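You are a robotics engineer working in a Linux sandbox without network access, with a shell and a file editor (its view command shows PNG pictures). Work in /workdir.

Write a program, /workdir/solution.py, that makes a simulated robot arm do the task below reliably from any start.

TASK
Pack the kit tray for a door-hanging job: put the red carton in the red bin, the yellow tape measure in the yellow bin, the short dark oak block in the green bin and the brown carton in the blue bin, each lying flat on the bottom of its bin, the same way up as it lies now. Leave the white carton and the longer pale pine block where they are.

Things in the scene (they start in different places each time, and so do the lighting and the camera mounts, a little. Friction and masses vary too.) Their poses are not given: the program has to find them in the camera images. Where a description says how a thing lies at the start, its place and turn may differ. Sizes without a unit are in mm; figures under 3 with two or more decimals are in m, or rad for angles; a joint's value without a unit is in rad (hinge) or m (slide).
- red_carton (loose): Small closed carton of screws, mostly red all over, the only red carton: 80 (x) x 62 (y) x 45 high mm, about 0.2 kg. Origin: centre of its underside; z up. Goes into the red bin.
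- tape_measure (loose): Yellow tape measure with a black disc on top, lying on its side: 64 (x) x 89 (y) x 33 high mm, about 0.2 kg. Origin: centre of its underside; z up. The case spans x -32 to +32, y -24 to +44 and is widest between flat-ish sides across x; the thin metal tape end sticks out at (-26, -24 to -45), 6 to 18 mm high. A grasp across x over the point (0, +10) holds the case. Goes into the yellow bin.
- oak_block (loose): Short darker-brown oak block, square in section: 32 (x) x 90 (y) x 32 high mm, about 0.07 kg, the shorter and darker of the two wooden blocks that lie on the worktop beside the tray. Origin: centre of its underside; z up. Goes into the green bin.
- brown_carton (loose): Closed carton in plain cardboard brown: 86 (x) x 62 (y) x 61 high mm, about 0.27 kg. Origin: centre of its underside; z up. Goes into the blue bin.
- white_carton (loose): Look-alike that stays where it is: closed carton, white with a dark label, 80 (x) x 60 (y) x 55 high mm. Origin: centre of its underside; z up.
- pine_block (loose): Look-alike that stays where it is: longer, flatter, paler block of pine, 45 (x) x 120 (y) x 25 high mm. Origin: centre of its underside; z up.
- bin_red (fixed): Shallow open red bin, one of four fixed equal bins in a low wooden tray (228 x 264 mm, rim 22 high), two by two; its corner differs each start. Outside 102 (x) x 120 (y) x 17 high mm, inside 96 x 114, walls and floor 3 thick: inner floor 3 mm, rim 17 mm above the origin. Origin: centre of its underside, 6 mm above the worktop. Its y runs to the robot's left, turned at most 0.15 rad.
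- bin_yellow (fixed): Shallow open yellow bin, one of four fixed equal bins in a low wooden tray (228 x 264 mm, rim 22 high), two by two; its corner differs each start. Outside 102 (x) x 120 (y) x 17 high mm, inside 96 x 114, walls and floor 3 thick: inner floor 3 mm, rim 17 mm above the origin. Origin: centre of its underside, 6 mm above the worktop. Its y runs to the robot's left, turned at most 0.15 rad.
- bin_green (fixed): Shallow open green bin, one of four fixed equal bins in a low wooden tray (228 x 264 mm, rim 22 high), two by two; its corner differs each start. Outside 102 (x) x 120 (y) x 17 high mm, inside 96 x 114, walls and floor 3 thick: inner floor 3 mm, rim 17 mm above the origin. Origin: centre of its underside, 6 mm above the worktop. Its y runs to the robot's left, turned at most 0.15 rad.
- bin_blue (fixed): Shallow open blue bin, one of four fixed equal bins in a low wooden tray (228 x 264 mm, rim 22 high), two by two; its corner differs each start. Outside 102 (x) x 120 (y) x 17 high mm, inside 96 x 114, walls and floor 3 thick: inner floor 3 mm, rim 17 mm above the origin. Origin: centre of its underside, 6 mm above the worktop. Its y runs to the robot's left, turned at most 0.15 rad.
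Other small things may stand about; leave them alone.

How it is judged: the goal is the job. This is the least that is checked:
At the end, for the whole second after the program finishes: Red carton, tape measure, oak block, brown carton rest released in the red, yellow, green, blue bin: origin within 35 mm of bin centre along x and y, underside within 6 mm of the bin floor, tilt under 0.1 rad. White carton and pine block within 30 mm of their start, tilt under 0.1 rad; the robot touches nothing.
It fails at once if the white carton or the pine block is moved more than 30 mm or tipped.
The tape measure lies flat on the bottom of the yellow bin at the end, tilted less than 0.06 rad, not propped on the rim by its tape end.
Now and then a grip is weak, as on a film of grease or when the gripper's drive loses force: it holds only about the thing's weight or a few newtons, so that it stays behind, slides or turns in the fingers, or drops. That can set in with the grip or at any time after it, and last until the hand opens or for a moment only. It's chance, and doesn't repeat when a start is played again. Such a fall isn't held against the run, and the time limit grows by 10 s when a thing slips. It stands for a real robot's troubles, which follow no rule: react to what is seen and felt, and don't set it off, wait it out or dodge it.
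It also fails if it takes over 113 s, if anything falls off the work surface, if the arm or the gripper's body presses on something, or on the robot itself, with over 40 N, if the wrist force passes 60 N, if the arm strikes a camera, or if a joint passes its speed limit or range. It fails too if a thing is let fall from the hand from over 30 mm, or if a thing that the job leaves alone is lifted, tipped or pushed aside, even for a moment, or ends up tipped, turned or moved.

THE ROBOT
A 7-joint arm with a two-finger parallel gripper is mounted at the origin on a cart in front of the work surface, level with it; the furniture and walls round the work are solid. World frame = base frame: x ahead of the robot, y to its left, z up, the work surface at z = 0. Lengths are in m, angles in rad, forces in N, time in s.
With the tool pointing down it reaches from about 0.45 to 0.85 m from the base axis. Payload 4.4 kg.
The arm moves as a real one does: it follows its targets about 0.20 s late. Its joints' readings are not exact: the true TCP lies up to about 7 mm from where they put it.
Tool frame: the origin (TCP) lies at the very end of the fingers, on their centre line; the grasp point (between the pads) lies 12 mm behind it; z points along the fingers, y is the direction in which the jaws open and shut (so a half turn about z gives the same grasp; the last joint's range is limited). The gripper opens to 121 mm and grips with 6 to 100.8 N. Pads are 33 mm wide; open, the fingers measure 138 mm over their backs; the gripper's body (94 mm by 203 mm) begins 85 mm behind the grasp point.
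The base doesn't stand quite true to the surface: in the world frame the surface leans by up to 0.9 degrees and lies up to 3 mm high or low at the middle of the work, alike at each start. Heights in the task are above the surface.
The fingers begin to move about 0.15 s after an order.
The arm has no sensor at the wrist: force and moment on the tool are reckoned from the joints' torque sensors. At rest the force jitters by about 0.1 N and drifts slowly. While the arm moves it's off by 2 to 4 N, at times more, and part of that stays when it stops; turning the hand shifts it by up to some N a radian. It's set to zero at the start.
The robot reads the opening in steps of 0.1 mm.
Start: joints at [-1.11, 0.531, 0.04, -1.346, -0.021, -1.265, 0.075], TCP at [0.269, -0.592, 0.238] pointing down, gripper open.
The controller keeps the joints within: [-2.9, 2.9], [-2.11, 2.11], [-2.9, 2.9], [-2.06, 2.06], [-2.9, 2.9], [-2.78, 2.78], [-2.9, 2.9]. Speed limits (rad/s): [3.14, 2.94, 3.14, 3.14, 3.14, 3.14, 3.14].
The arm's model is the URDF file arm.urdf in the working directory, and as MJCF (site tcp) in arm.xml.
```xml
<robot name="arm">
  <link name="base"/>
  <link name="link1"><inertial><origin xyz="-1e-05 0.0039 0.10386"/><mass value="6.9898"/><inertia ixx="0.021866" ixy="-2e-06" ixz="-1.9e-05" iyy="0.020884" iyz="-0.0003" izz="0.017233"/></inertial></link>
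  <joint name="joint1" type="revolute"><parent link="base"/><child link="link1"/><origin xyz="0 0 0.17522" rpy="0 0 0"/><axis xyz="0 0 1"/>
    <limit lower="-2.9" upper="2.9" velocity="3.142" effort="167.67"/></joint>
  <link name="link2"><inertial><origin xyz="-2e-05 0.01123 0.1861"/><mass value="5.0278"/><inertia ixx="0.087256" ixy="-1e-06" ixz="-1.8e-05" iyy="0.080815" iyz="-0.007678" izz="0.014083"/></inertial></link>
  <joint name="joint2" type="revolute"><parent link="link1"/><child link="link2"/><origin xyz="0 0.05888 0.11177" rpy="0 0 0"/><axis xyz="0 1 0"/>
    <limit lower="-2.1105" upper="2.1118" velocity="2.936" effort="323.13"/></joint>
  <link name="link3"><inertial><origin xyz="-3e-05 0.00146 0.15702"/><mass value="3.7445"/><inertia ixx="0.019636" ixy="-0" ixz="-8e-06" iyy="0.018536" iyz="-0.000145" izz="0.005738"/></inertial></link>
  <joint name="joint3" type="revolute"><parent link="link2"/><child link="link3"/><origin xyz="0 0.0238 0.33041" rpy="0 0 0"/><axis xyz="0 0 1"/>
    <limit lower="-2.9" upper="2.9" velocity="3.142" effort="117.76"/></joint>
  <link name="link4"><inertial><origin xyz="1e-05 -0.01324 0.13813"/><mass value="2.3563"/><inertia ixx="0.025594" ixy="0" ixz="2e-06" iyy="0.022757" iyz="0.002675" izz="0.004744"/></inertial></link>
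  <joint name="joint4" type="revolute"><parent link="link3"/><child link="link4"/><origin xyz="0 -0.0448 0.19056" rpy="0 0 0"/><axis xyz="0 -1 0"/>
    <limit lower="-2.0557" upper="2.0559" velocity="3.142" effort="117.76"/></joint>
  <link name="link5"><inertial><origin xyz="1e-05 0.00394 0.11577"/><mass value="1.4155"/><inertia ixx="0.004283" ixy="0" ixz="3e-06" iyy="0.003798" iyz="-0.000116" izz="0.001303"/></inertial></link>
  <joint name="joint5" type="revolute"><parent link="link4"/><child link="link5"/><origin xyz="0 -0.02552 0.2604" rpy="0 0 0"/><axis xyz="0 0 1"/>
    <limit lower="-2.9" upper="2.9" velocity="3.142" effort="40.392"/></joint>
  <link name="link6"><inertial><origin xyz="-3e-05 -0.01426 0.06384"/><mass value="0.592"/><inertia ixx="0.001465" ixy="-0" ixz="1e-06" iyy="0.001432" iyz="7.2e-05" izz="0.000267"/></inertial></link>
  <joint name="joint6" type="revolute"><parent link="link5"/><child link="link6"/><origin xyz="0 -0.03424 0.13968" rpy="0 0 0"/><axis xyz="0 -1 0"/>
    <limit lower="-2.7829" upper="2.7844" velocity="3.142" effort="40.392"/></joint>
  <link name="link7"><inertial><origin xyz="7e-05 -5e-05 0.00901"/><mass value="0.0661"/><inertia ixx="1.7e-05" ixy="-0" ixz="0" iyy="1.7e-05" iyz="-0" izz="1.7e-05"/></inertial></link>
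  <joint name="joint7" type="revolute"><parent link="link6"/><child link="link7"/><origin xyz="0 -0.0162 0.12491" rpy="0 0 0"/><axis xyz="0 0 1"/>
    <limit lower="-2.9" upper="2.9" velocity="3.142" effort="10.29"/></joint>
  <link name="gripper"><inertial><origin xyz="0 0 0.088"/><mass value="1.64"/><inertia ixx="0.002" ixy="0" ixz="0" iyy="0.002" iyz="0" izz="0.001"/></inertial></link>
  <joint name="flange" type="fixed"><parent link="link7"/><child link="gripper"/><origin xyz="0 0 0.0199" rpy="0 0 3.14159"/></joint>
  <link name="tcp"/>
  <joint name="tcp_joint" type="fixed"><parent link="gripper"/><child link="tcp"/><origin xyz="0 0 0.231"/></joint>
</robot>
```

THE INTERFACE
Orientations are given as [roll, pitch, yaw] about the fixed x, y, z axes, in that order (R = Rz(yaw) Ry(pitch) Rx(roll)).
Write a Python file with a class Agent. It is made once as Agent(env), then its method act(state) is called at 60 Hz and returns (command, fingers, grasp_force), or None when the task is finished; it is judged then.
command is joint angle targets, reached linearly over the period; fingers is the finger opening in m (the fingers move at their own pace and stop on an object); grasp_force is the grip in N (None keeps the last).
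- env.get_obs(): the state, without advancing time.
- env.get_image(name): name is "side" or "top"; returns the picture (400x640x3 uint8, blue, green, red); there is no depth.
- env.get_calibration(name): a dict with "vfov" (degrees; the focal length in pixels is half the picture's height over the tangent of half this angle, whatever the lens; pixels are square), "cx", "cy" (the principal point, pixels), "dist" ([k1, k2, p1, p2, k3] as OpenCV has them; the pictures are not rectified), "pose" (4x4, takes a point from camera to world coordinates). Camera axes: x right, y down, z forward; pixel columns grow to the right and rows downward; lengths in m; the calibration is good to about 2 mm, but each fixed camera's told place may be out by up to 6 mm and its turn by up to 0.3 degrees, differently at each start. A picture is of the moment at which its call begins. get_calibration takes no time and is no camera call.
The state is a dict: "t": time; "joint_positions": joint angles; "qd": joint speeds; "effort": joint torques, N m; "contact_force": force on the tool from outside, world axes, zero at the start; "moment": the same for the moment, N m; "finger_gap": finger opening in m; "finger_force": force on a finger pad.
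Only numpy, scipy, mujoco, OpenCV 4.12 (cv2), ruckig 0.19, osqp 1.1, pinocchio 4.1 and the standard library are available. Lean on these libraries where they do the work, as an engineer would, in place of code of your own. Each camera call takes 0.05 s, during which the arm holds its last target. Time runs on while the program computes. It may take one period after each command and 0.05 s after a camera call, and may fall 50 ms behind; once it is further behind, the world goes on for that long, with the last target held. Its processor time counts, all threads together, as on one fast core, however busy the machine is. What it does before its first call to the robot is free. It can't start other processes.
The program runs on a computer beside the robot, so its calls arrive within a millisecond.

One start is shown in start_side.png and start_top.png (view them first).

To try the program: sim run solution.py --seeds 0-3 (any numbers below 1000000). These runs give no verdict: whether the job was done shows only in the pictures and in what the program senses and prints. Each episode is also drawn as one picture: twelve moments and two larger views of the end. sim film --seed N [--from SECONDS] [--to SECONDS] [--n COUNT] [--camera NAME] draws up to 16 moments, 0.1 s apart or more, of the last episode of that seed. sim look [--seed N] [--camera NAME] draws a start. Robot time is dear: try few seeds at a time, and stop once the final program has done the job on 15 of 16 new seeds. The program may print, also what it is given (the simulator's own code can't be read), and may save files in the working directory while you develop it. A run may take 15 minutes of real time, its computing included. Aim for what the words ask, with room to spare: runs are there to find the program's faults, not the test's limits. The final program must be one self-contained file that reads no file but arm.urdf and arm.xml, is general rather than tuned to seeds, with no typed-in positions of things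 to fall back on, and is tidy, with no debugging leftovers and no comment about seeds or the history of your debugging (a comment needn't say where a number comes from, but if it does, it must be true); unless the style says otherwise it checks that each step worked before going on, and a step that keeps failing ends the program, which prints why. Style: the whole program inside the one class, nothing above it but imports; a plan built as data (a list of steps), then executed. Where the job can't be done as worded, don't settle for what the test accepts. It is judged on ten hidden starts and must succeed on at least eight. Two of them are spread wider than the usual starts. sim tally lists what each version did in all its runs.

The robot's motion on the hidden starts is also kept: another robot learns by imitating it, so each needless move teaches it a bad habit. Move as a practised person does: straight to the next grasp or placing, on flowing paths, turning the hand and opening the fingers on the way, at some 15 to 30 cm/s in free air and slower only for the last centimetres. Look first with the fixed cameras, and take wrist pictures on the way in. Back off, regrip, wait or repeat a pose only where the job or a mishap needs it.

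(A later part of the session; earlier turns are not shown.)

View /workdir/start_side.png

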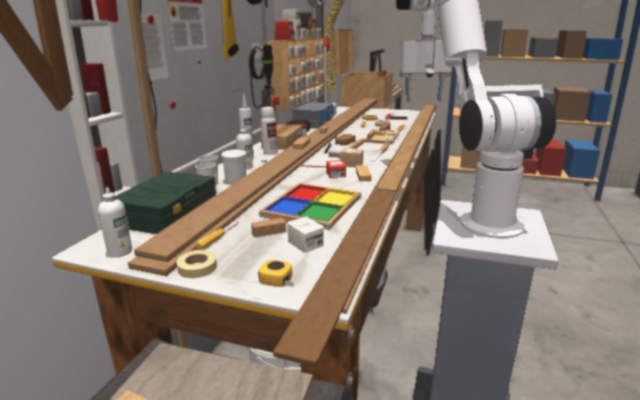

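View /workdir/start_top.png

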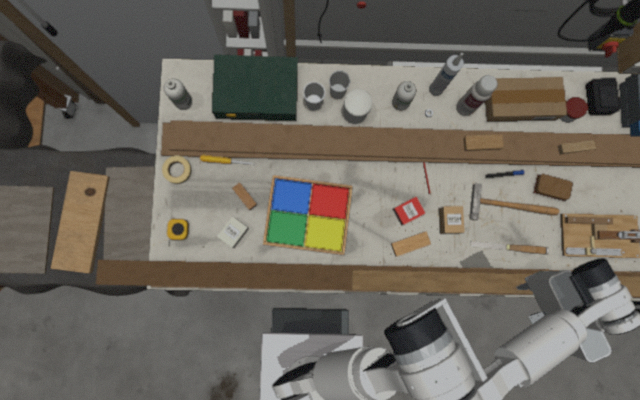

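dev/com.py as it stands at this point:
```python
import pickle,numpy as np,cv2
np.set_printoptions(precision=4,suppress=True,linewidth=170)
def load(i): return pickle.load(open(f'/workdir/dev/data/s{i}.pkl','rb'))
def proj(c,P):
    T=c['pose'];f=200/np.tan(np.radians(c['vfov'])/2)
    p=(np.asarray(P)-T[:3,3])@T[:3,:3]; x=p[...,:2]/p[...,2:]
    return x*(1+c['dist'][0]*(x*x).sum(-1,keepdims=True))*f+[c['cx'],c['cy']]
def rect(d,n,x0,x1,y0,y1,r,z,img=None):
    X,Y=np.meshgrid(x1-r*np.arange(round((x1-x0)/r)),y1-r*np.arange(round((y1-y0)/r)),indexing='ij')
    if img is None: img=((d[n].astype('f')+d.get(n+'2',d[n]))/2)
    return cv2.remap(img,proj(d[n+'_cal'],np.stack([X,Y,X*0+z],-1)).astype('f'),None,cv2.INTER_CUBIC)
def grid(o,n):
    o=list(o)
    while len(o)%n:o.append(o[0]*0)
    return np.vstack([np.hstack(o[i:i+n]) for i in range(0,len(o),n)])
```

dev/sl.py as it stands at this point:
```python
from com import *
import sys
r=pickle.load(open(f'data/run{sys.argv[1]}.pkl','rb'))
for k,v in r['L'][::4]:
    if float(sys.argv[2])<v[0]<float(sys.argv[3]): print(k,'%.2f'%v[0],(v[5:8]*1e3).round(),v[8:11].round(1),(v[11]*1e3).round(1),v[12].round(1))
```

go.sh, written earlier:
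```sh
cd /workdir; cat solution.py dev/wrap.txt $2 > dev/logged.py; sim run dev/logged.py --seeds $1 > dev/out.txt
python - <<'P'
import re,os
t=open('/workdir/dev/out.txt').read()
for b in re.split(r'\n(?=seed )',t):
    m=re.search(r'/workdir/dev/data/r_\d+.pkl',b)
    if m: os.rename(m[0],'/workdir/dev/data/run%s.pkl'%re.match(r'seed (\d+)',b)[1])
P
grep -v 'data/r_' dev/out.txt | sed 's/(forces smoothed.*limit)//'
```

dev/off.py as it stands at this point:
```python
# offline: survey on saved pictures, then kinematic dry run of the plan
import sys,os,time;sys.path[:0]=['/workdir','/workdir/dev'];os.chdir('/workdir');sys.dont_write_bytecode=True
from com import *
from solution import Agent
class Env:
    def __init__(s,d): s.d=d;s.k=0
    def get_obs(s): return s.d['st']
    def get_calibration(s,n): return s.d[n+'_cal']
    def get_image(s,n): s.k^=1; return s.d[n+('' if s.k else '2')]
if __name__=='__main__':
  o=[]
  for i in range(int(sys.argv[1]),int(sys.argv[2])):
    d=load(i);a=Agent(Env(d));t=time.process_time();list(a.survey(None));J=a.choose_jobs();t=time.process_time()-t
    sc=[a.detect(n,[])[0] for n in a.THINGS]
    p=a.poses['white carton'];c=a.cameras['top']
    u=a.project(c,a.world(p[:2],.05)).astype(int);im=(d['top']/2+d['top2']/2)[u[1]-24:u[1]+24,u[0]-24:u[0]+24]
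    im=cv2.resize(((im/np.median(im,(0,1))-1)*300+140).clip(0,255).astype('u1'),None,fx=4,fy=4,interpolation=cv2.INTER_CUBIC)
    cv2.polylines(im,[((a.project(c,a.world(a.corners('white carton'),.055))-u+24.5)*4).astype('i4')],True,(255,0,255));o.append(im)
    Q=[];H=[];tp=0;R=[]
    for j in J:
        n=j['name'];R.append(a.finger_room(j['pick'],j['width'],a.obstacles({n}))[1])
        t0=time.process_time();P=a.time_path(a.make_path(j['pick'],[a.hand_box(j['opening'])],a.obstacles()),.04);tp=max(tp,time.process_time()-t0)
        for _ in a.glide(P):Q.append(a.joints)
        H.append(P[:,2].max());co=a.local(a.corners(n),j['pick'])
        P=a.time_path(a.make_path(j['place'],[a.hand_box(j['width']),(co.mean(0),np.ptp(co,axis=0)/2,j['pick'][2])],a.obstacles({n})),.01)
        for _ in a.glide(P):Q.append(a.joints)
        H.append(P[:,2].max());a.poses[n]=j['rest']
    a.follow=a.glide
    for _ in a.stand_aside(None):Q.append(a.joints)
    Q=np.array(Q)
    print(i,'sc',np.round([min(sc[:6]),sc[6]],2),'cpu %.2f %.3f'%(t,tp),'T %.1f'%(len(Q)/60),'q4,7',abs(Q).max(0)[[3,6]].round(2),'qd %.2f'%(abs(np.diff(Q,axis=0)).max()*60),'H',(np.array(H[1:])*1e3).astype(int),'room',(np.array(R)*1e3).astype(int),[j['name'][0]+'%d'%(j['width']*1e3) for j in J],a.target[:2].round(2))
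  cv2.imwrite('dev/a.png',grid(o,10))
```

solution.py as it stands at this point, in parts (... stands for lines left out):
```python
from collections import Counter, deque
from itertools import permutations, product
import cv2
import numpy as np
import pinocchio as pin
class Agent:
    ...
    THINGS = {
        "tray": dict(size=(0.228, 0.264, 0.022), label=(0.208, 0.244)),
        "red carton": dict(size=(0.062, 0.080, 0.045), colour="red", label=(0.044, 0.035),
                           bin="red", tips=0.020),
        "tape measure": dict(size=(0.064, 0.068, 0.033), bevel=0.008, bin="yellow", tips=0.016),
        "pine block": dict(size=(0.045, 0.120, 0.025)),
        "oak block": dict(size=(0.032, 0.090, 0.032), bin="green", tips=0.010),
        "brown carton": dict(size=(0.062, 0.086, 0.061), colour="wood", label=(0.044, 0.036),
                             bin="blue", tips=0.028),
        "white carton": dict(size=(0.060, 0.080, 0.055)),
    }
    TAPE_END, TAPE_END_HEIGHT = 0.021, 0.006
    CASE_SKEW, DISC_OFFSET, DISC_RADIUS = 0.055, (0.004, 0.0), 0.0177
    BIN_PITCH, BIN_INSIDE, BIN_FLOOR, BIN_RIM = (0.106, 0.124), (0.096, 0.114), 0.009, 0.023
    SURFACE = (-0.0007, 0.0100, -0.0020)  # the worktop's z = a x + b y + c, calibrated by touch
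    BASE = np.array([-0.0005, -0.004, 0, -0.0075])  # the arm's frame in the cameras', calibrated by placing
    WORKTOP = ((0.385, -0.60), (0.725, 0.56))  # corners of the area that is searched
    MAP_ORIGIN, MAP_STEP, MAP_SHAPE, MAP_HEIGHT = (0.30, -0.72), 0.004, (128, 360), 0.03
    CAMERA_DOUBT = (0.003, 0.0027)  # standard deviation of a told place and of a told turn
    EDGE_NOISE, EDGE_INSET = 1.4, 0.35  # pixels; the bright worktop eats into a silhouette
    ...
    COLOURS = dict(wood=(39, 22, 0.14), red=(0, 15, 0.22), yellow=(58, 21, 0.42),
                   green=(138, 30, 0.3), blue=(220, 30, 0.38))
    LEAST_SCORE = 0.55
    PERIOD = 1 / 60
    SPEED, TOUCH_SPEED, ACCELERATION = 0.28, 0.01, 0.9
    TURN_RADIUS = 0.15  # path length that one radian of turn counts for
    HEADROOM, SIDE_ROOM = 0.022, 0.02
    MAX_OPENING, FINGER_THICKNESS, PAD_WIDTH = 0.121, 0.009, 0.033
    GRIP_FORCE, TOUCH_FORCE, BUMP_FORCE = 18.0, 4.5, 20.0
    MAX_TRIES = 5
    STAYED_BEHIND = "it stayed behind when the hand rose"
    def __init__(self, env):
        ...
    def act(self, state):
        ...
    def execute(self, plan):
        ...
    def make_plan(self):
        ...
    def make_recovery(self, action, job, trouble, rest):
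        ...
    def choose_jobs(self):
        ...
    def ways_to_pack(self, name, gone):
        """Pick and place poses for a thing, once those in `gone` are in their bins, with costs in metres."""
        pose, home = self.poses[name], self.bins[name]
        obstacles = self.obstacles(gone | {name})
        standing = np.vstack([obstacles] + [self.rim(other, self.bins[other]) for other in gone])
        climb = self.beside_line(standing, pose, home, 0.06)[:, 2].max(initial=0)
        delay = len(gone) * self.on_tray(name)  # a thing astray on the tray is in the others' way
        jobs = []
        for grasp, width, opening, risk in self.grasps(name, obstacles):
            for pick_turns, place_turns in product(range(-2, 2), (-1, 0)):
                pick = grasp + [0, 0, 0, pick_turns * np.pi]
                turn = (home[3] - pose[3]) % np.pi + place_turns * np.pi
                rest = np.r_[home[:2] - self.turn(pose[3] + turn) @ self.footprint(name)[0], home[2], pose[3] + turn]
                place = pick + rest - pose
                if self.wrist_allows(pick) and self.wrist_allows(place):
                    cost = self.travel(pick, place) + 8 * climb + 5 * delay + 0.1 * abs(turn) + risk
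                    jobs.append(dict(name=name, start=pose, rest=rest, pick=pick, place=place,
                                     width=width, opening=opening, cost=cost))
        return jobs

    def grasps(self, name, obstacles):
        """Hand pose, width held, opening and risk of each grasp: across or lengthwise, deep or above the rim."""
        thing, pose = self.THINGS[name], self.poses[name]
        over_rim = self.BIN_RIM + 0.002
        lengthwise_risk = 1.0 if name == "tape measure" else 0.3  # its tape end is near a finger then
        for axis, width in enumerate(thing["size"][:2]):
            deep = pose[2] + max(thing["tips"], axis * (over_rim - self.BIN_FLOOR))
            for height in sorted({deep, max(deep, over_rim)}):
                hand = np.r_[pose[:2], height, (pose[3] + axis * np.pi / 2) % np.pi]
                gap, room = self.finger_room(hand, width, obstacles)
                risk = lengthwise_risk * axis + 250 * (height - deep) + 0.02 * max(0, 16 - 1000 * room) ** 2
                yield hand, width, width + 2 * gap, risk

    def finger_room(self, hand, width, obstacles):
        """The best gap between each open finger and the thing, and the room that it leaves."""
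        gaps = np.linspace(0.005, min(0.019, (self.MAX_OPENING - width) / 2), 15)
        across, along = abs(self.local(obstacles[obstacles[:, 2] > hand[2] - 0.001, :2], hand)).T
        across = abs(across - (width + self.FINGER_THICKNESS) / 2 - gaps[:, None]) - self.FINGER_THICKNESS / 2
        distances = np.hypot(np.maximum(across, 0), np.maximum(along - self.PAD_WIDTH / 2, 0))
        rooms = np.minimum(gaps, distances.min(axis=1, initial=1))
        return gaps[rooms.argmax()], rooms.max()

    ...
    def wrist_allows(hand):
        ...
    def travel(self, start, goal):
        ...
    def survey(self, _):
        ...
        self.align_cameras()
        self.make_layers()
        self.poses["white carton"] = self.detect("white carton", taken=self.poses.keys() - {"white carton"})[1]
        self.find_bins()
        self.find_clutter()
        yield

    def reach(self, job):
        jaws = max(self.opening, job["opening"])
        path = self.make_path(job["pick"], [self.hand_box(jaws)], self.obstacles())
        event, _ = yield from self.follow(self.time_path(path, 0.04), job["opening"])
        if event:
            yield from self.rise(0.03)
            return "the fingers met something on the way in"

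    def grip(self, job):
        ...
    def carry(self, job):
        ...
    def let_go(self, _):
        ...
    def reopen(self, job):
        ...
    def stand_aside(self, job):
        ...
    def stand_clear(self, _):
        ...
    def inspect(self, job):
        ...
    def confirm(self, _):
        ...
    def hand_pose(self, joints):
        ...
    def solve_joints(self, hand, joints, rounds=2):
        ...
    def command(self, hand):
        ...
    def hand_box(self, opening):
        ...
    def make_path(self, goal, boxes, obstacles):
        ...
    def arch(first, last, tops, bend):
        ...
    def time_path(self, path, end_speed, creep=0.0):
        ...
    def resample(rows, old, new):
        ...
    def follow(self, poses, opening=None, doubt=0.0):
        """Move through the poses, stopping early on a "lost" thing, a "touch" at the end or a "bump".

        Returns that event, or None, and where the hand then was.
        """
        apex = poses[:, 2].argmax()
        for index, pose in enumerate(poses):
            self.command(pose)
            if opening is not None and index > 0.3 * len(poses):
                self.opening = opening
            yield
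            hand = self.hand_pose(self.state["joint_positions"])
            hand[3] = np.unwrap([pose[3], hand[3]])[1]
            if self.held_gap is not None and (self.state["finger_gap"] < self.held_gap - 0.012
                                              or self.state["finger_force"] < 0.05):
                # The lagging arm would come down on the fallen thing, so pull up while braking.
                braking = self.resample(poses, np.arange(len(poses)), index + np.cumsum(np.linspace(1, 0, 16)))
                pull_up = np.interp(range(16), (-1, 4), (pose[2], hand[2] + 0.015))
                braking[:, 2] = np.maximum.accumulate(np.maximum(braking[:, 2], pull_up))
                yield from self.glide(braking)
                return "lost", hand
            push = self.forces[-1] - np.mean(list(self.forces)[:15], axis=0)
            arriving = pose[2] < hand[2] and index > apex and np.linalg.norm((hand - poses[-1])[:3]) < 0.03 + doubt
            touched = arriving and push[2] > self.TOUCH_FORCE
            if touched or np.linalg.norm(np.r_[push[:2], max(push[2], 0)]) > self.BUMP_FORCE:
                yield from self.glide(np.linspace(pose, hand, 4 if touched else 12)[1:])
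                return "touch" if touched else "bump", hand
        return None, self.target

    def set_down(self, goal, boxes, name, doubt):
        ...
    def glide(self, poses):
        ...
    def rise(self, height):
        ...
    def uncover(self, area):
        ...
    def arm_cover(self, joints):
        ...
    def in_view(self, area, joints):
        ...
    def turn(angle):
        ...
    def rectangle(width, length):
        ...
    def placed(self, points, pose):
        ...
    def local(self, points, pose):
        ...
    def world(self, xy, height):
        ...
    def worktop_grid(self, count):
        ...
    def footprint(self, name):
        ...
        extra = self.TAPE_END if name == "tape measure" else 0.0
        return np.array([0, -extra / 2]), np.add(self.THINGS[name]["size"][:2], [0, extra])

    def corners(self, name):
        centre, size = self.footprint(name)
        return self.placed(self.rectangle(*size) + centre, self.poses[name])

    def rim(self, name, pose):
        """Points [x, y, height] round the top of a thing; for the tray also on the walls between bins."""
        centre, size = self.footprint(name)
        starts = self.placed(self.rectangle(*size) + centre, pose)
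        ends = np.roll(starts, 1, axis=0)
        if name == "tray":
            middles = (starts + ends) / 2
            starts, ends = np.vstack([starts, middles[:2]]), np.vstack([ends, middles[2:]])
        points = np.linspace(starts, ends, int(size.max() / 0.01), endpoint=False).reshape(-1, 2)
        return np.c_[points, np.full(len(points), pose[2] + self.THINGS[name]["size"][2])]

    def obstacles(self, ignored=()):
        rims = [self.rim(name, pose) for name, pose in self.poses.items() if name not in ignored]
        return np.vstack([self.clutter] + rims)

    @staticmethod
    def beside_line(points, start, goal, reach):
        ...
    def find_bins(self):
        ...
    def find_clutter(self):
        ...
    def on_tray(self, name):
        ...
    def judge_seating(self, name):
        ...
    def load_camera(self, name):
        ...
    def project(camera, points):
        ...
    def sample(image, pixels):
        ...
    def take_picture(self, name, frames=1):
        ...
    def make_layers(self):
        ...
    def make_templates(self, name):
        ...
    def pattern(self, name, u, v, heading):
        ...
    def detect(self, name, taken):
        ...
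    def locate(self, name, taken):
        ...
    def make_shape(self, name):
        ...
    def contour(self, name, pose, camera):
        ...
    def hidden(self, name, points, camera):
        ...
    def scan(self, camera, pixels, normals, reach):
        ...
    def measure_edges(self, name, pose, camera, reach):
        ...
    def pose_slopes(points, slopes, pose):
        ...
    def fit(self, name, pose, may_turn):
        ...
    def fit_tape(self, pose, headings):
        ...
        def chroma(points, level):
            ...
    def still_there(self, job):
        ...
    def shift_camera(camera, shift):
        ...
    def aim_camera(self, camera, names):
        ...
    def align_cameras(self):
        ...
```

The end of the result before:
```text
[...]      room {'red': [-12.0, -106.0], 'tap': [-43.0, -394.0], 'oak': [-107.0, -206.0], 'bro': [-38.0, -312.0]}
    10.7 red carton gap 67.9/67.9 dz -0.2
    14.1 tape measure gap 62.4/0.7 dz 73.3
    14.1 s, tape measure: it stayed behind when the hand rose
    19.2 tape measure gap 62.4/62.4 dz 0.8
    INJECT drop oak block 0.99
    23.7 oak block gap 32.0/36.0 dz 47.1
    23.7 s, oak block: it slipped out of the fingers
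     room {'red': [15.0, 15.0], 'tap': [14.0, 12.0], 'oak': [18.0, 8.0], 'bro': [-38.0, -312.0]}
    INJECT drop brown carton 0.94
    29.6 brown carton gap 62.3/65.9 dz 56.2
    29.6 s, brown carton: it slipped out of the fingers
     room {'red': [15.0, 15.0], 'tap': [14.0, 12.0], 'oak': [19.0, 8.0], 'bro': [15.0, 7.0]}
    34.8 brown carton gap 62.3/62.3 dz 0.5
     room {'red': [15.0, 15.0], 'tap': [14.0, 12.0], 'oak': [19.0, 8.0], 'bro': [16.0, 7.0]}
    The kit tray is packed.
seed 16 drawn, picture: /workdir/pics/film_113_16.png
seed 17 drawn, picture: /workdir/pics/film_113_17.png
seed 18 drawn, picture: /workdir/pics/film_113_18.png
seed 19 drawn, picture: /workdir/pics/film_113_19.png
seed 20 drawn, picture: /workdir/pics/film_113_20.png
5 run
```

```bash
cd /workdir; sim film --seed 18 --from 6.2 --to 9.13 --n 4 --camera top; cp pics/part_0_18.png dev/b.png 2>/dev/null; cd dev; python - <<'E'
from com import *
r=pickle.load(open('data/run17.pkl','rb'));L=np.array([x[1] for x in r['L']]);i=np.linalg.norm(L[:,8:11],axis=1).argmax()
for k,v in r['L'][i-20:i+14:2]:print(k,'%.2f'%v[0],(v[3]*1e3).round(),(v[5:8]*1e3).round(),v[8:11].round(1),(v[11]*1e3).round(1),v[12].round(1))
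E
python sl.py 19 8.4 10.2
```

View /workdir/pics/film_113_18.png

```text
picture: /workdir/pics/part_1_18.png
reach 29.74 19.0 [468. -30.  28.] [-0.1 -2.3  2.7] 60.1 0.0
reach 29.77 19.0 [468. -30.  26.] [-0.1 -2.1  2.6] 60.1 0.0
grip 29.81 19.0 [468. -30.  24.] [-0.1 -1.8  1.7] 60.1 0.0
grip 29.84 19.0 [468. -31.  23.] [-0.6 -2.2  6.1] 60.1 2.3
grip 29.88 19.0 [468. -31.  22.] [-0.4  0.2 34. ] 60.1 15.9
grip 29.91 19.0 [468. -31.  22.] [-1.5  1.3 41.2] 60.1 19.5
grip 29.94 19.0 [468. -31.  22.] [-2.5  1.6 42. ] 60.1 19.8
grip 29.98 19.0 [468. -31.  22.] [-7.1  4.2 42.1] 59.4 19.5
grip 30.01 19.0 [467. -30.  22.] [-10.8  10.1  41.8] 56.5 19.6
grip 30.04 19.0 [466. -29.  21.] [-12.7  17.1  45.8] 52.4 21.5
grip 30.07 19.0 [464. -28.  21.] [-16.2  21.4  48. ] 47.5 22.7
grip 30.11 19.0 [464. -27.  21.] [-11.2  14.8  43.2] 45.7 21.1
grip 30.14 19.0 [466. -28.  21.] [ 3.5 -2.1  0.1] 40.2 0.1
grip 30.18 19.0 [469. -30.  20.] [ 1.5 -1.3 10.5] 33.5 19.4
grip 30.21 19.0 [469. -30.  20.] [-3.9  2.2 25.3] 33.2 17.4
carry 30.24 19.0 [469. -30.  20.] [-4.6  3.4 24.8] 33.2 17.3
carry 30.27 19.0 [469. -30.  20.] [-4.3  2.7 23.1] 33.2 17.3
grip 8.43 [530.  31.  30.] [-0.3  0.6 -0.3] 87.4 0.0
grip 8.49 [530.  31.  30.] [ 0.1  0.4 -0.4] 76.8 0.0
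grip 8.56 [530.  30.  30.] [-0.8  1.   0.2] 65.9 0.1
grip 8.62 [530.  30.  29.] [-0.7  2.3  5. ] 61.9 18.0
carry 8.69 [530.  30.  29.] [-0.7  2.3  4.9] 61.9 18.0
carry 8.76 [530.  30.  29.] [-0.9  2.   5.4] 61.9 18.0
carry 8.82 [530.  30.  29.] [-0.   1.7  0.2] 61.9 18.0
carry 8.89 [530.  30.  30.] [ 1.1  1.5 -3.4] 61.9 18.0
carry 8.96 [529.  30.  33.] [ 0.9  1.3 -5.2] 61.9 18.0
carry 9.03 [528.  30.  39.] [ 0.1 -0.7 -5.7] 61.9 18.0
carry 9.09 [528.  32.  47.] [ 2.  -1.3 -4.8] 61.9 18.0
carry 9.16 [527.  36.  56.] [ 1.9 -2.3 -3.8] 61.8 18.0
carry 9.22 [524.  43.  64.] [ 1.9 -2.  -3.1] 61.6 18.0
carry 9.29 [520.  53.  68.] [ 2.6 -0.8  1.5] 51.6 0.0
carry 9.36 [514.  62.  69.] [ 0.8  1.  -0.8] 29.6 0.0
carry 9.43 [510.  68.  69.] [ 0.4  2.  -1.6] 9.4 0.0
carry 9.49 [511.  67.  68.] [-1.6  4.6  1.8] 2.3 1.7
carry 9.56 [514.  62.  68.] [-1.6  5.7  8.8] 0.6 4.4
carry 9.62 [518.  57.  68.] [-0.5  4.   5.4] 0.4 2.7
carry 9.69 [519.  53.  69.] [ 0.9  1.6 -0.9] 0.4 0.0
carry 9.76 [519.  50.  71.] [ 0.2  1.6 -3.2] 0.4 0.0
carry 9.82 [519.  49.  75.] [ 1.2  1.1 -3.2] 0.4 0.0
carry 9.89 [520.  49.  82.] [ 0.7  0.6 -2. ] 0.4 0.0
carry 9.96 [521.  50.  89.] [ 1.3 -0.3 -1.8] 0.4 0.0
carry 10.03 [521.  50.  94.] [ 1.9  0.3 -1.5] 0.4 0.0
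carry 10.09 [521.  50.  97.] [ 1.8  0.7 -3.7] 0.4 0.0
carry 10.16 [521.  50. 100.] [ 1.4  0.5 -3.3] 0.4 0.0
```

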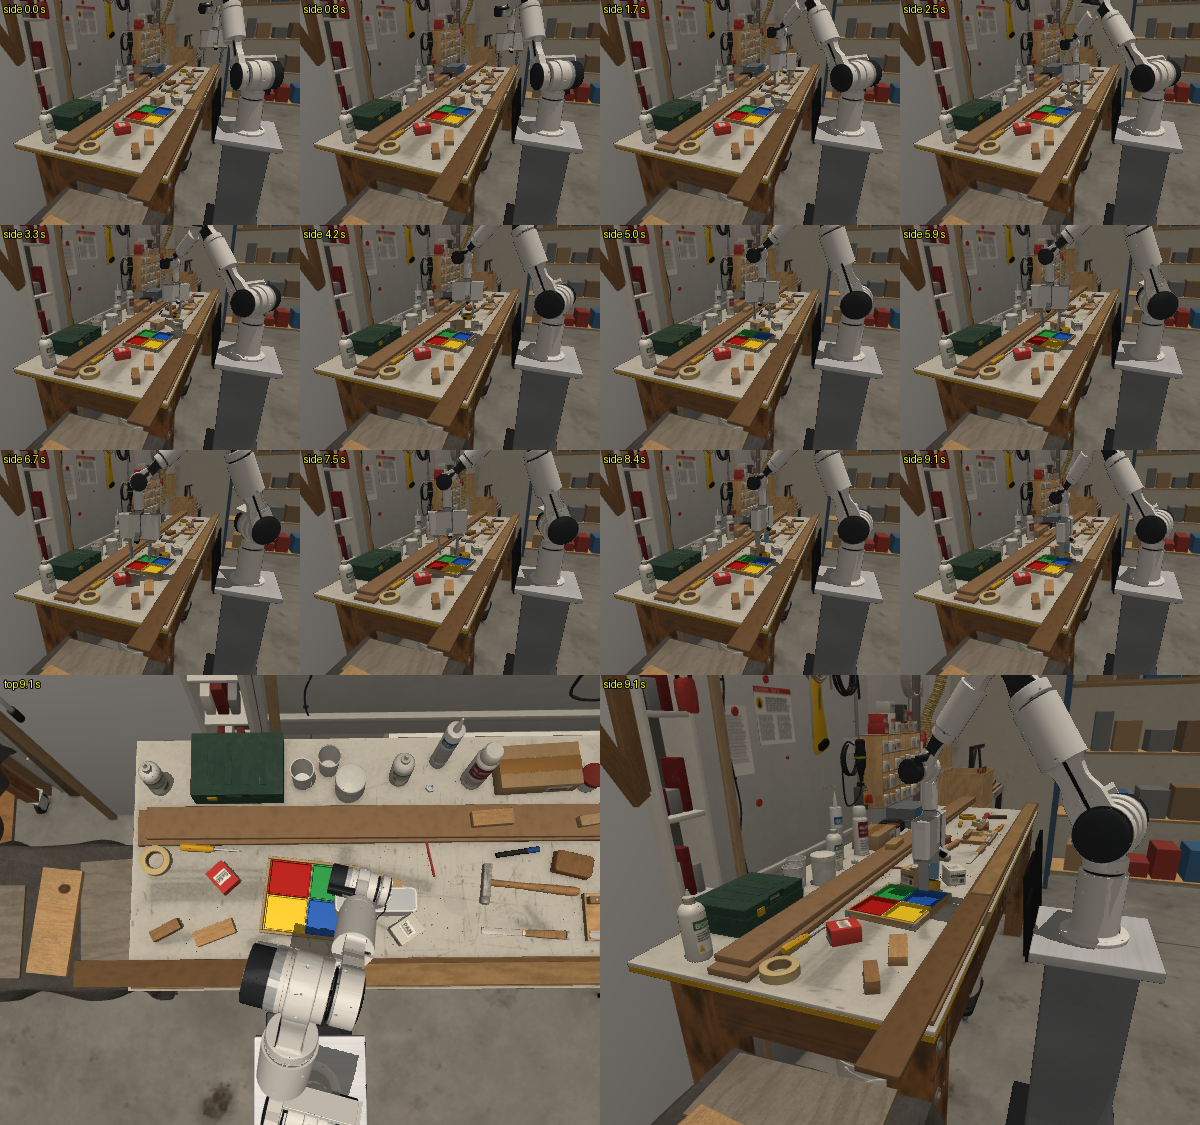

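```bash
cd /workdir; export OMP_NUM_THREADS=1 OPENBLAS_NUM_THREADS=1; python - <<'E'
s=open('solution.py').read()
def R(a,b):
    global s
    assert s.count(a)==1,a
    s=s.replace(a,b)
def B(a,b,t):
    global s
    s=s[:s.index(a)]+t+s[s.index(b):]
R("        across = abs(across - (width + self.FINGER_THICKNESS) / 2 - gaps[:, None]) - self.FINGER_THICKNESS / 2\n",
  "        across = across - (width / 2 + gaps[:, None] + self.FINGER_THICKNESS)\n")
R("0.02 * max(0, 16 - 1000 * room) ** 2","0.005 * max(0, 16 - 1000 * room) ** 3")
R("yield hand, width, width + 2 * gap, risk","yield hand, risk, dict(width=width, opening=width + 2 * gap, tight=room < 0.009)")
R("Hand pose, width held, opening and risk of each grasp","Hand pose, risk and particulars of each grasp")
R("for grasp, width, opening, risk in","for grasp, risk, particulars in")
R('''jobs.append(dict(name=name, start=pose, rest=rest, pick=pick, place=place,
                                     width=width, opening=opening, cost=cost))''','''jobs.append(dict(particulars, name=name, start=pose, rest=rest, pick=pick, place=place, cost=cost))''')
R('''        event, _ = yield from self.follow(self.time_path(path, 0.04), job["opening"])
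''','''        if job["tight"]:
            poses = np.pad(self.time_path(path, 0.02, creep=0.03), ((0, 12), (0, 0)), mode="edge")
        else:
            poses = self.time_path(path, 0.04)
        event, _ = yield from self.follow(poses, job["opening"])
''')
R("    def reach(self, job):\n",'    def reach(self, job):\n        """Bring the open fingers down round the thing; where room is tight, feel the way in."""\n')
B("    def rim(","    def obstacles(",'''    def rim(self, name, pose):
        """Points [x, y, height] round the top of a thing; for the tray also round the inside of each bin."""
        centre, size = self.footprint(name)
        frames = [self.rectangle(*size) + centre]
        if name == "tray":
            frames += [self.rectangle(*self.BIN_INSIDE) + middle for middle in self.rectangle(*self.BIN_PITCH)]
        points = np.vstack([np.linspace(frame, np.roll(frame, 1, axis=0), int(np.ptp(frame[:, 1]) / 0.01),
                                        endpoint=False).reshape(-1, 2) for frame in frames])
        return np.c_[self.placed(points, pose), np.full(len(points), pose[2] + self.THINGS[name]["size"][2])]

''')
R('''            push = self.forces[-1] - np.mean(list(self.forces)[:15], axis=0)
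''','''            pushes = np.array(self.forces) - np.mean(list(self.forces)[:15], axis=0)
''')
R("arriving and push[2] > self.TOUCH_FORCE","arriving and pushes[-1, 2] > self.TOUCH_FORCE")
R("            if touched or np.linalg.norm(np.r_[push[:2], max(push[2], 0)]) > self.BUMP_FORCE:",
  "            pushes[:, 2] = pushes[:, 2].clip(0)  # a load coming off is no bump\n            if touched or np.linalg.norm(pushes[-2:], axis=1).min() > self.BUMP_FORCE:")
open('solution.py','w').write(s)
s=open('dev/off.py').read().replace("a.follow=a.glide","def fo(P):\n        yield from a.glide(P)\n        return None,None\n    a.follow=fo").replace("a.poses[n]=j['rest']","a.poses[n]=j['rest'];R[-1]*=-1 if j['tight'] else 1");open('dev/off.py','w').write(s)
E
bash dev/go.sh 17,18,21,22 dev/inj.txt | grep -v room; for k in 0 20 40 60; do python dev/off.py $k $((k+20)) & done | sort -n | cut -d' ' -f1,5-
```

```text
seed 17: ran (57.32 s, 0.17 s of it while the program computed)
  peaks : {'wrist_N': 24.06, 'joint_speed': 0.59}
  printed:
    INJECT drop tape measure 0.61
    5.1 tape measure gap 62.3/67.9 dz 65.7
    5.1 s, tape measure: it slipped out of the fingers
    11.1 tape measure gap 62.4/62.4 dz 0.5
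    INJECT drop brown carton 0.76
    15.4 brown carton gap 62.3/65.9 dz 71.5
    15.4 s, brown carton: it slipped out of the fingers
    20.1 s, brown carton: the fingers shut to 94 mm, not 86 mm
    23.7 s, brown carton: the fingers shut to 93 mm, not 86 mm
    29.2 brown carton gap 92.6/92.6 dz 0.2
    INJECT drop oak block 0.72
    33.2 oak block gap 32.0/36.0 dz 108.5
    33.2 s, oak block: it slipped out of the fingers
    39.6 oak block gap 89.9/89.9 dz 0.7
    45.4 red carton gap 61.9/61.9 dz 1.3
    50.0 s, brown carton: the fingers shut to 52 mm, not 62 mm
    56.0 s, brown carton: the fingers shut to 52 mm, not 62 mm
    Stopping: step 'grip' keeps failing.
seed 18: ran (41.71 s, 0.17 s of it while the program computed)
  peaks : {'wrist_N': 21.49, 'joint_speed': 0.55}
  printed:
    INJECT drop tape measure 0.53
    3.6 tape measure gap 62.3/0.8 dz 81.2
    3.6 s, tape measure: it slipped out of the fingers
    10.8 tape measure gap 62.3/62.3 dz 1.0
    INJECT drop oak block 0.9
    16.2 oak block gap 32.0/36.0 dz 74.0
    16.2 s, oak block: it slipped out of the fingers
    22.5 oak block gap 89.9/89.9 dz 0.7
    INJECT drop brown carton 0.56
    26.3 brown carton gap 62.3/65.9 dz 71.9
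    26.3 s, brown carton: it slipped out of the fingers
    33.5 brown carton gap 62.3/62.3 dz -9.3
    38.8 red carton gap 61.9/61.9 dz 1.0
    The kit tray is packed.
seed 21: ran (46.42 s, 0.12 s of it while the program computed)
  peaks : {'wrist_N': 20.94, 'joint_speed': 0.48}
  printed:
    5.2 oak block gap 32.0/32.0 dz 0.8
    INJECT drop red carton 0.96
    11.1 red carton gap 61.9/65.9 dz 55.4
    11.1 s, red carton: it slipped out of the fingers
    16.6 red carton gap 62.5/62.5 dz 0.6
    INJECT drop tape measure 0.85
    20.6 tape measure gap 62.7/0.7 dz 62.7
    20.6 s, tape measure: it stayed behind when the hand rose
    26.3 tape measure gap 62.4/62.4 dz 0.8
    INJECT drop brown carton 0.53
    30.7 brown carton gap 62.3/65.9 dz 82.0
    30.7 s, brown carton: it slipped out of the fingers
    35.4 s, brown carton: the fingers met something on the way in
    43.5 brown carton gap 85.1/85.1 dz -0.2
    The kit tray is packed.
seed 22: ran (57.29 s, 0.11 s of it while the program computed)
  peaks : {'wrist_N': 16.22, 'joint_speed': 0.4}
  printed:
    6.5 oak block gap 32.0/32.0 dz 0.8
    INJECT drop tape measure 0.61
    9.5 tape measure gap 62.4/0.7 dz 51.8
    9.5 s, tape measure: it stayed behind when the hand rose
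    12.2 tape measure gap 62.5/0.7 dz 51.8
    12.2 s, tape measure: it stayed behind when the hand rose
    16.8 tape measure gap 62.5/62.5 dz 0.6
    INJECT drop red carton 0.72
    21.3 red carton gap 61.9/65.9 dz 72.4
    21.3 s, red carton: it slipped out of the fingers
    27.3 red carton gap 86.7/86.7 dz 0.5
    INJECT drop brown carton 0.56
    32.5 brown carton gap 62.3/65.9 dz 102.0
    32.5 s, brown carton: it slipped out of the fingers
    38.2 s, brown carton: the fingers shut to 52 mm, not 62 mm
    44.2 s, brown carton: the fingers shut to 52 mm, not 62 mm
    50.1 s, brown carton: the fingers shut to 52 mm, not 62 mm
    56.0 s, brown carton: the fingers shut to 52 mm, not 62 mm
    Stopping: step 'grip' keeps failing.
seed 17 drawn, picture: /workdir/pics/film_117_17.png
seed 18 drawn, picture: /workdir/pics/film_117_18.png
seed 21 drawn, picture: /workdir/pics/film_117_21.png
seed 22 drawn, picture: /workdir/pics/film_117_22.png
4 run
0 cpu 0.15 0.003 T 22.1 q4,7 [1.98 1.56] qd 1.28 H [109  83  71  82  75 100 107] room [19 15 19 19] ['o32', 't64', 'r62', 'b62'] [0.52 0.22]
1 cpu 0.14 0.002 T 21.4 q4,7 [1.98 1.87] qd 0.91 H [ 85  82 113 100 112 104  67] room [19 19 19 19] ['t64', 'r62', 'b62', 'o32'] [ 0.48 -0.29]
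2 cpu 0.16 0.003 T 20.0 q4,7 [1.96 1.95] qd 1.57 H [75 75 64 82 74 99 94] room [19 19 19 19] ['t64', 'o32', 'r62', 'b62'] [0.5  0.24]
3 cpu 0.16 0.003 T 20.8 q4,7 [1.97 2.13] qd 0.71 H [111  87  70  75  97  95  94] room [19 19 19 16] ['r62', 't64', 'o32', 'b62'] [ 0.5  -0.24]
4 cpu 0.15 0.003 T 20.6 q4,7 [1.92 2.15] qd 1.02 H [ 74  99 107 104  64  76  71] room [12 19 19 19] ['r62', 'b62', 'o32', 't64'] [0.53 0.19]
5 cpu 0.16 0.004 T 21.9 q4,7 [1.99 2.01] qd 0.95 H [ 96  98 104  97  93 106 135] room [15 19 19 19] ['o32', 't64', 'b62', 'r62'] [ 0.49 -0.27]
6 cpu 0.15 0.003 T 20.2 q4,7 [1.96 1.89] qd 1.72 H [ 67  94  70  82  74 100  82] room [19 16 19 19] ['o32', 't64', 'r80', 'b62'] [0.53 0.17]
7 cpu 0.13 0.004 T 21.3 q4,7 [1.98 2.07] qd 1.50 H [ 71  75  83  95  82 108 102] room [16 19 15 19] ['t64', 'o32', 'b62', 'r62'] [0.54 0.14]
8 cpu 0.13 0.003 T 22.5 q4,7 [1.99 2.15] qd 1.44 H [ 74  97  70 100 111 105 103] room [18 19 19 19] ['r62', 't64', 'b62', 'o32'] [ 0.46 -0.32]
9 cpu 0.14 0.003 T 21.4 q4,7 [1.93 2.32] qd 1.23 H [108  82  92  99 109 100 132] room [19 12 13 19] ['o32', 'r62', 'b62', 't64'] [ 0.48 -0.29]
10 cpu 0.14 0.003 T 20.3 q4,7 [1.95 1.96] qd 1.10 H [ 82 100 104 101  74  87  98] room [19 19 19 19] ['t68', 'b62', 'r62', 'o32'] [ 0.46 -0.32]
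11 cpu 0.15 0.003 T 20.8 q4,7 [1.97 2.35] qd 1.62 H [64 82 74 88 70 97 82] room [19 19 19 19] ['o32', 'r62', 't64', 'b62'] [ 0.49 -0.27]
12 1.04] cpu 0.16 0.003 T 20.6 q4,7 [1.95 1.62] qd 1.47 H [83 88 64 87 98 97 96] room [19 15 19 19] ['r62', 'o32', 't64', 'b62'] [0.53 0.17]
13 cpu 0.15 0.003 T 21.7 q4,7 [1.98 1.55] qd 1.31 H [ 74  88  96 100  85 103  64] room [13 19 15 19] ['r62', 't64', 'b62', 'o32'] [0.53 0.17]
14 cpu 0.14 0.004 T 22.2 q4,7 [1.94 1.74] qd 1.76 H [ 85 104  64  78 102 110  74] room [19 19 19 19] ['b62', 'o32', 't64', 'r62'] [0.53 0.17]
15 0.97] cpu 0.13 0.003 T 20.9 q4,7 [1.96 2.11] qd 1.06 H [ 74  85  64  93 105  98  83] room [19 18 19 19] ['r62', 'o32', 't64', 'b62'] [ 0.49 -0.27]
16 cpu 0.13 0.003 T 21.1 q4,7 [2.   1.91] qd 1.50 H [ 64  82  74  99 119 104  70] room [15 19 18 19] ['o32', 'r62', 'b62', 't64'] [0.5  0.24]
17 cpu 0.14 0.004 T 20.9 q4,7 [1.99 1.73] qd 1.93 H [ 75  94  97 100 113 112  86] room [19 19 19 19] ['t64', 'b62', 'o32', 'r62'] [0.52 0.22]
18 cpu 0.13 0.004 T 20.5 q4,7 [1.97 1.96] qd 1.29 H [107  75  78  90  93 107  87] room [19 19 19 19] ['t64', 'o32', 'b62', 'r62'] [0.53 0.19]
19 cpu 0.14 0.003 T 20.2 q4,7 [1.98 2.56] qd 1.13 H [ 74  82 101  97  94 104  64] room [19 19 19 19] ['r62', 't64', 'b62', 'o32'] [0.52 0.22]
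20 cpu 0.15 0.004 T 20.7 q4,7 [1.96 2.6 ] qd 1.31 H [ 75 102 116  75  64  98  82] room [19 12 19 19] ['r62', 't64', 'o32', 'b62'] [0.52 0.22]
21 cpu 0.14 0.003 T 22.4 q4,7 [1.96 2.05] qd 1.51 H [ 63  82  74  94 111  95 107] room [19 19 19 19] ['o32', 'r62', 't64', 'b62'] [0.54 0.14]
22 cpu 0.15 0.003 T 21.9 q4,7 [1.98 2.06] qd 1.28 H [ 79  74  92  82  87 100 127] room [19 19 19 19] ['o32', 't64', 'r62', 'b62'] [ 0.48 -0.29]
23 cpu 0.16 0.003 T 20.2 q4,7 [1.95 1.97] qd 1.74 H [ 77 100  82 103 113  74  80] room [19 19 19 19] ['r62', 'b62', 'o32', 't64'] [ 0.48 -0.29]
24 ] cpu 0.15 0.003 T 20.9 q4,7 [1.97 1.99] qd 1.74 H [ 73  94  82 107 110  86  64] room [19 19 19 19] ['t68', 'b62', 'r62', 'o32'] [ 0.46 -0.32]
25 cpu 0.15 0.002 T 22.0 q4,7 [1.96 1.98] qd 1.61 H [ 74  93 100  84  75  98 120] room [19 19 19 19] ['t64', 'o32', 'r62', 'b62'] [ 0.48 -0.29]
26 cpu 0.15 0.003 T 21.3 q4,7 [1.98 1.86] qd 1.78 H [ 78  92  94  99  64  97 107] room [12 19 19 17] ['t64', 'r62', 'o32', 'b86'] [0.49 0.27]
27 cpu 0.14 0.002 T 21.2 q4,7 [1.98 1.56] qd 1.58 H [103  84 102  86  70 100  82] room [19 19 19 19] ['r62', 'o32', 't64', 'b62'] [0.49 0.27]
28 ] cpu 0.13 0.004 T 19.8 q4,7 [1.98 2.31] qd 1.65 H [ 81  90  82 106  74  87  97] room [19 19 15 19] ['o32', 'b62', 'r62', 't64'] [ 0.48 -0.29]
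29 cpu 0.13 0.003 T 22.5 q4,7 [1.99 1.85] qd 1.40 H [102  88  89  89  98  97 116] room [19 19 19 19] ['r62', 'o32', 't64', 'b62'] [ 0.5  -0.24]
30 cpu 0.13 0.003 T 20.9 q4,7 [1.98 1.75] qd 1.62 H [ 82  74  84  86 103 100  95] room [13 19 19 19] ['t64', 'o32', 'r62', 'b62'] [0.53 0.19]
31 cpu 0.15 0.003 T 21.1 q4,7 [2.  2.3] qd 1.92 H [ 86  82  91 101  84 112  70] room [19 12 19 19] ['r62', 'o32', 'b62', 't64'] [ 0.49 -0.27]
32 cpu 0.15 0.003 T 21.1 q4,7 [1.99 2.24] qd 1.29 H [ 82 103  64 110 134  86  70] room [19 19 19 19] ['b62', 'o32', 'r62', 't64'] [0.49 0.27]
33 cpu 0.16 0.003 T 22.1 q4,7 [1.99 2.2 ] qd 1.63 H [112  82  86  93  99  97  82] room [19 19 19 19] ['t64', 'r62', 'o32', 'b62'] [0.5  0.24]
34 cpu 0.13 0.003 T 21.6 q4,7 [1.98 2.18] qd 1.54 H [ 75  99 109 105  70  81 102] room [19 19 19 15] ['r62', 'b62', 't64', 'o32'] [0.48 0.29]
35 cpu 0.13 0.003 T 22.4 q4,7 [1.99 2.07] qd 1.77 H [ 82 104  64  75  71 106 128] room [19 19 19 19] ['b62', 'o32', 't64', 'r62'] [0.52 0.22]
36 cpu 0.13 0.004 T 22.0 q4,7 [1.99 1.75] qd 1.45 H [ 64  75  87  96  99 107  74] room [19 19 19 19] ['o32', 't64', 'b62', 'r62'] [ 0.48 -0.29]
37 cpu 0.14 0.003 T 20.1 q4,7 [1.96 2.08] qd 1.33 H [ 64  72  74  96 103 106  74] room [19 19 19 19] ['o32', 't64', 'b62', 'r62'] [ 0.48 -0.29]
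38 cpu 0.13 0.004 T 21.0 q4,7 [1.99 2.31] qd 1.64 H [ 72  75  74  97 100 108  75] room [13 19 19 12] ['o32', 't64', 'b62', 'r62'] [0.53 0.17]
39 cpu 0.13 0.003 T 21.4 q4,7 [1.99 2.29] qd 1.40 H [ 78  86  66  96 111  97  82] room [19 19 11 19] ['r62', 'o32', 't64', 'b62'] [ 0.48 -0.29]
40 cpu 0.15 0.002 T 21.2 q4,7 [1.97 1.95] qd 1.29 H [ 84 101 108  75  80  82  74] room [15 19 19 19] ['b62', 't64', 'o32', 'r62'] [ 0.49 -0.27]
41 cpu 0.13 0.003 T 21.0 q4,7 [1.99 2.  ] qd 1.43 H [114 105 122  96 106 100  64] room [13 19 11 19] ['b62', 'r62', 't64', 'o32'] [0.53 0.19]
42 cpu 0.14 0.003 T 23.9 q4,7 [1.97 2.13] qd 1.35 H [ 85  82  74 100 125 109 102] room [19 19 16 19] ['o32', 'r62', 'b62', 't64'] [ 0.46 -0.32]
43 cpu 0.15 0.003 T 20.7 q4,7 [1.97 2.21] qd 1.52 H [ 65  75  90  96 105 106  84] room [19 19 14 19] ['o32', 't64', 'b62', 'r62'] [0.49 0.27]
44 cpu 0.15 0.003 T 23.0 q4,7 [1.97 2.03] qd 1.57 H [ 83 107  95 100 130  75  64] room [18 19 19 19] ['b62', 'r62', 't64', 'o32'] [0.49 0.27]
45 ] cpu 0.15 0.003 T 20.6 q4,7 [1.95 1.88] qd 0.81 H [110  98  82 104  64  82  74] room [12 19 19 19] ['t64', 'b62', 'o32', 'r62'] [0.53 0.17]
46 1.06] cpu 0.15 0.003 T 20.2 q4,7 [1.97 2.1 ] qd 1.47 H [ 71  97  82 104  95  85  68] room [19 13 12 18] ['t64', 'b62', 'r62', 'o32'] [ 0.46 -0.32]
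47 cpu 0.14 0.003 T 19.6 q4,7 [1.98 2.49] qd 1.79 H [ 74  87  70 100 104 102  64] room [19 18 19 19] ['r62', 't64', 'b62', 'o32'] [0.5  0.24]
48 cpu 0.13 0.003 T 20.3 q4,7 [1.97 2.03] qd 1.05 H [ 88  81  74  95  63 101 116] room [19 19 15 19] ['t64', 'r62', 'o32', 'b62'] [ 0.49 -0.27]
49 cpu 0.13 0.003 T 20.0 q4,7 [1.96 2.1 ] qd 1.39 H [ 88  99 114 109 135  84  63] room [19 19 13 19] ['b62', 't64', 'r62', 'o32'] [ 0.46 -0.32]
50 cpu 0.14 0.003 T 20.8 q4,7 [1.97 1.68] qd 1.70 H [ 74  75  64  82  84 100 111] room [15 19 19 19] ['t64', 'o32', 'r80', 'b62'] [ 0.49 -0.27]
51 cpu 0.16 0.003 T 21.1 q4,7 [1.99 2.06] qd 1.57 H [ 76  72  79  82  90 100 111] room [19 19 19 19] ['t64', 'o32', 'r62', 'b62'] [0.53 0.17]
52 ] cpu 0.15 0.004 T 20.0 q4,7 [1.99 2.23] qd 1.27 H [115  70  83  97  82 108  74] room [13 19 19 16] ['o32', 't64', 'b62', 'r62'] [0.52 0.22]
53 cpu 0.14 0.004 T 21.6 q4,7 [1.98 2.03] qd 1.17 H [ 74  75  84  95  93 107  74] room [19 19 19 19] ['t64', 'o32', 'b62', 'r62'] [ 0.48 -0.29]
54 cpu 0.13 0.003 T 21.8 q4,7 [1.96 2.18] qd 1.32 H [109  96  83 106 117 108  80] room [18 19 19 19] ['o32', 'b62', 'r62', 't64'] [0.52 0.22]
55 cpu 0.13 0.003 T 21.4 q4,7 [1.97 1.88] qd 0.69 H [ 82 102  64 107  91  83 115] room [19 18 19 19] ['b62', 'o32', 't64', 'r62'] [ 0.49 -0.27]
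56 cpu 0.13 0.003 T 21.5 q4,7 [2.   1.97] qd 1.47 H [ 93  97  82 105  82  82  74] room [19 19 19 19] ['o32', 'b62', 't64', 'r62'] [0.53 0.17]
57 cpu 0.13 0.004 T 20.0 q4,7 [1.98 1.85] qd 1.37 H [ 65  75  83  98 122 106  73] room [19 19 13 19] ['o32', 't64', 'b62', 'r62'] [0.53 0.19]
58 cpu 0.13 0.003 T 21.2 q4,7 [1.97 2.44] qd 1.59 H [ 87 104  97 112 122  84 106] room [19 19 19 19] ['b62', 't64', 'o32', 'r62'] [0.52 0.22]
59 cpu 0.14 0.003 T 21.4 q4,7 [1.98 1.8 ] qd 1.31 H [109  88  71  72  76 101  83] room [19 19 19 19] ['r62', 't64', 'o32', 'b62'] [0.53 0.19]
60 cpu 0.15 0.003 T 21.2 q4,7 [1.98 1.86] qd 1.43 H [119  82  74  99 118 103  84] room [16 19 19 19] ['t64', 'r62', 'b62', 'o32'] [ 0.48 -0.29]
61 cpu 0.14 0.003 T 22.3 q4,7 [1.99 2.3 ] qd 1.63 H [111 105  86 108 123  87  89] room [19 14 19 19] ['b62', 't64', 'r62', 'o32'] [0.52 0.22]
62 cpu 0.16 0.003 T 20.2 q4,7 [1.98 2.51] qd 1.52 H [ 64  93  93 105 132  94  98] room [19 19 19 19] ['o32', 'b62', 'r62', 't64'] [ 0.46 -0.32]
63 cpu 0.15 0.003 T 20.1 q4,7 [2.01 2.28] qd 2.11 H [ 91 107  64 110  91  85  70] room [13 19 19 19] ['b62', 'o32', 'r62', 't64'] [0.52 0.22]
64 cpu 0.15 0.004 T 19.6 q4,7 [1.93 1.9 ] qd 1.51 H [ 72  76  71  97  81 104  92] room [19 19 19 15] ['o32', 't68', 'b62', 'r62'] [ 0.5  -0.24]
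65 cpu 0.15 0.003 T 20.2 q4,7 [1.99 1.87] qd 0.95 H [ 71  79  86 100 115 103  64] room [19 18 19 19] ['t64', 'r62', 'b62', 'o32'] [ 0.46 -0.32]
66 ] cpu 0.15 0.003 T 21.6 q4,7 [1.93 1.98] qd 1.10 H [ 78  88  64  75  71 100 110] room [19 19 19 19] ['r62', 'o32', 't64', 'b62'] [ 0.49 -0.27]
67 cpu 0.13 0.003 T 20.1 q4,7 [1.98 1.91] qd 1.49 H [ 76  84 103  75  70  98 104] room [19 19 19 13] ['r62', 'o32', 't64', 'b62'] [ 0.49 -0.27]
68 cpu 0.13 0.004 T 22.0 q4,7 [1.94 1.5 ] qd 1.28 H [ 69  95  94  94 102 107  93] room [19 13 19 19] ['t64', 'o90', 'b62', 'r62'] [0.53 0.19]
69 cpu 0.13 0.003 T 22.2 q4,7 [1.95 2.44] qd 1.72 H [ 74  88  70 100 121 104  64] room [19 19 18 19] ['r62', 't64', 'b62', 'o32'] [0.53 0.17]
70 ] cpu 0.14 0.004 T 22.9 q4,7 [1.97 1.68] qd 1.30 H [ 65  75  81  98 116 107 118] room [19 11 19 19] ['o32', 't64', 'b62', 'r62'] [ 0.49 -0.27]
71 cpu 0.15 0.003 T 21.1 q4,7 [1.95 1.88] qd 1.39 H [ 70  96  77  82  73 100 101] room [19 15 19 19] ['t64', 'o32', 'r62', 'b62'] [0.5  0.24]
72 cpu 0.15 0.003 T 21.0 q4,7 [1.94 2.14] qd 1.49 H [ 71  93  74  94 107  97 104] room [19 15 19 18] ['t64', 'r62', 'o32', 'b62'] [0.53 0.19]
73 cpu 0.15 0.003 T 20.9 q4,7 [1.99 2.13] qd 1.11 H [112  72  77  82  92 100 108] room [15 19 19 17] ['t64', 'o32', 'r62', 'b86'] [ 0.48 -0.29]
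74 cpu 0.13 0.003 T 21.2 q4,7 [1.98 1.65] qd 1.36 H [101 100 108 105  77  75  64] room [19 19 19 19] ['r62', 'b62', 't64', 'o32'] [0.53 0.19]
75 cpu 0.13 0.003 T 21.4 q4,7 [1.95 1.86] qd 1.78 H [ 80  82  74  99 110 101 113] room [19 19 13 19] ['o32', 'r80', 'b62', 't64'] [ 0.5  -0.24]
76 cpu 0.13 0.003 T 20.4 q4,7 [1.98 2.34] qd 1.39 H [ 70  82  75  85 101  99 108] room [19 12 19 17] ['t64', 'r62', 'o32', 'b86'] [0.52 0.22]
77 cpu 0.13 0.003 T 20.9 q4,7 [1.97 1.71] qd 1.98 H [114  87  64  94 108 100 120] room [19 16 19 19] ['r62', 'o32', 't64', 'b62'] [0.53 0.19]
78 ] cpu 0.13 0.003 T 20.3 q4,7 [1.95 2.02] qd 1.43 H [ 77  82 101 100 115 102  64] room [19 12 19 19] ['r62', 't64', 'b62', 'o32'] [ 0.5  -0.24]
79 cpu 0.14 0.003 T 20.4 q4,7 [1.92 2.28] qd 0.72 H [74 86 98 75 64 97 82] room [19 19 19 19] ['r62', 't64', 'o32', 'b62'] [ 0.48 -0.29]
```

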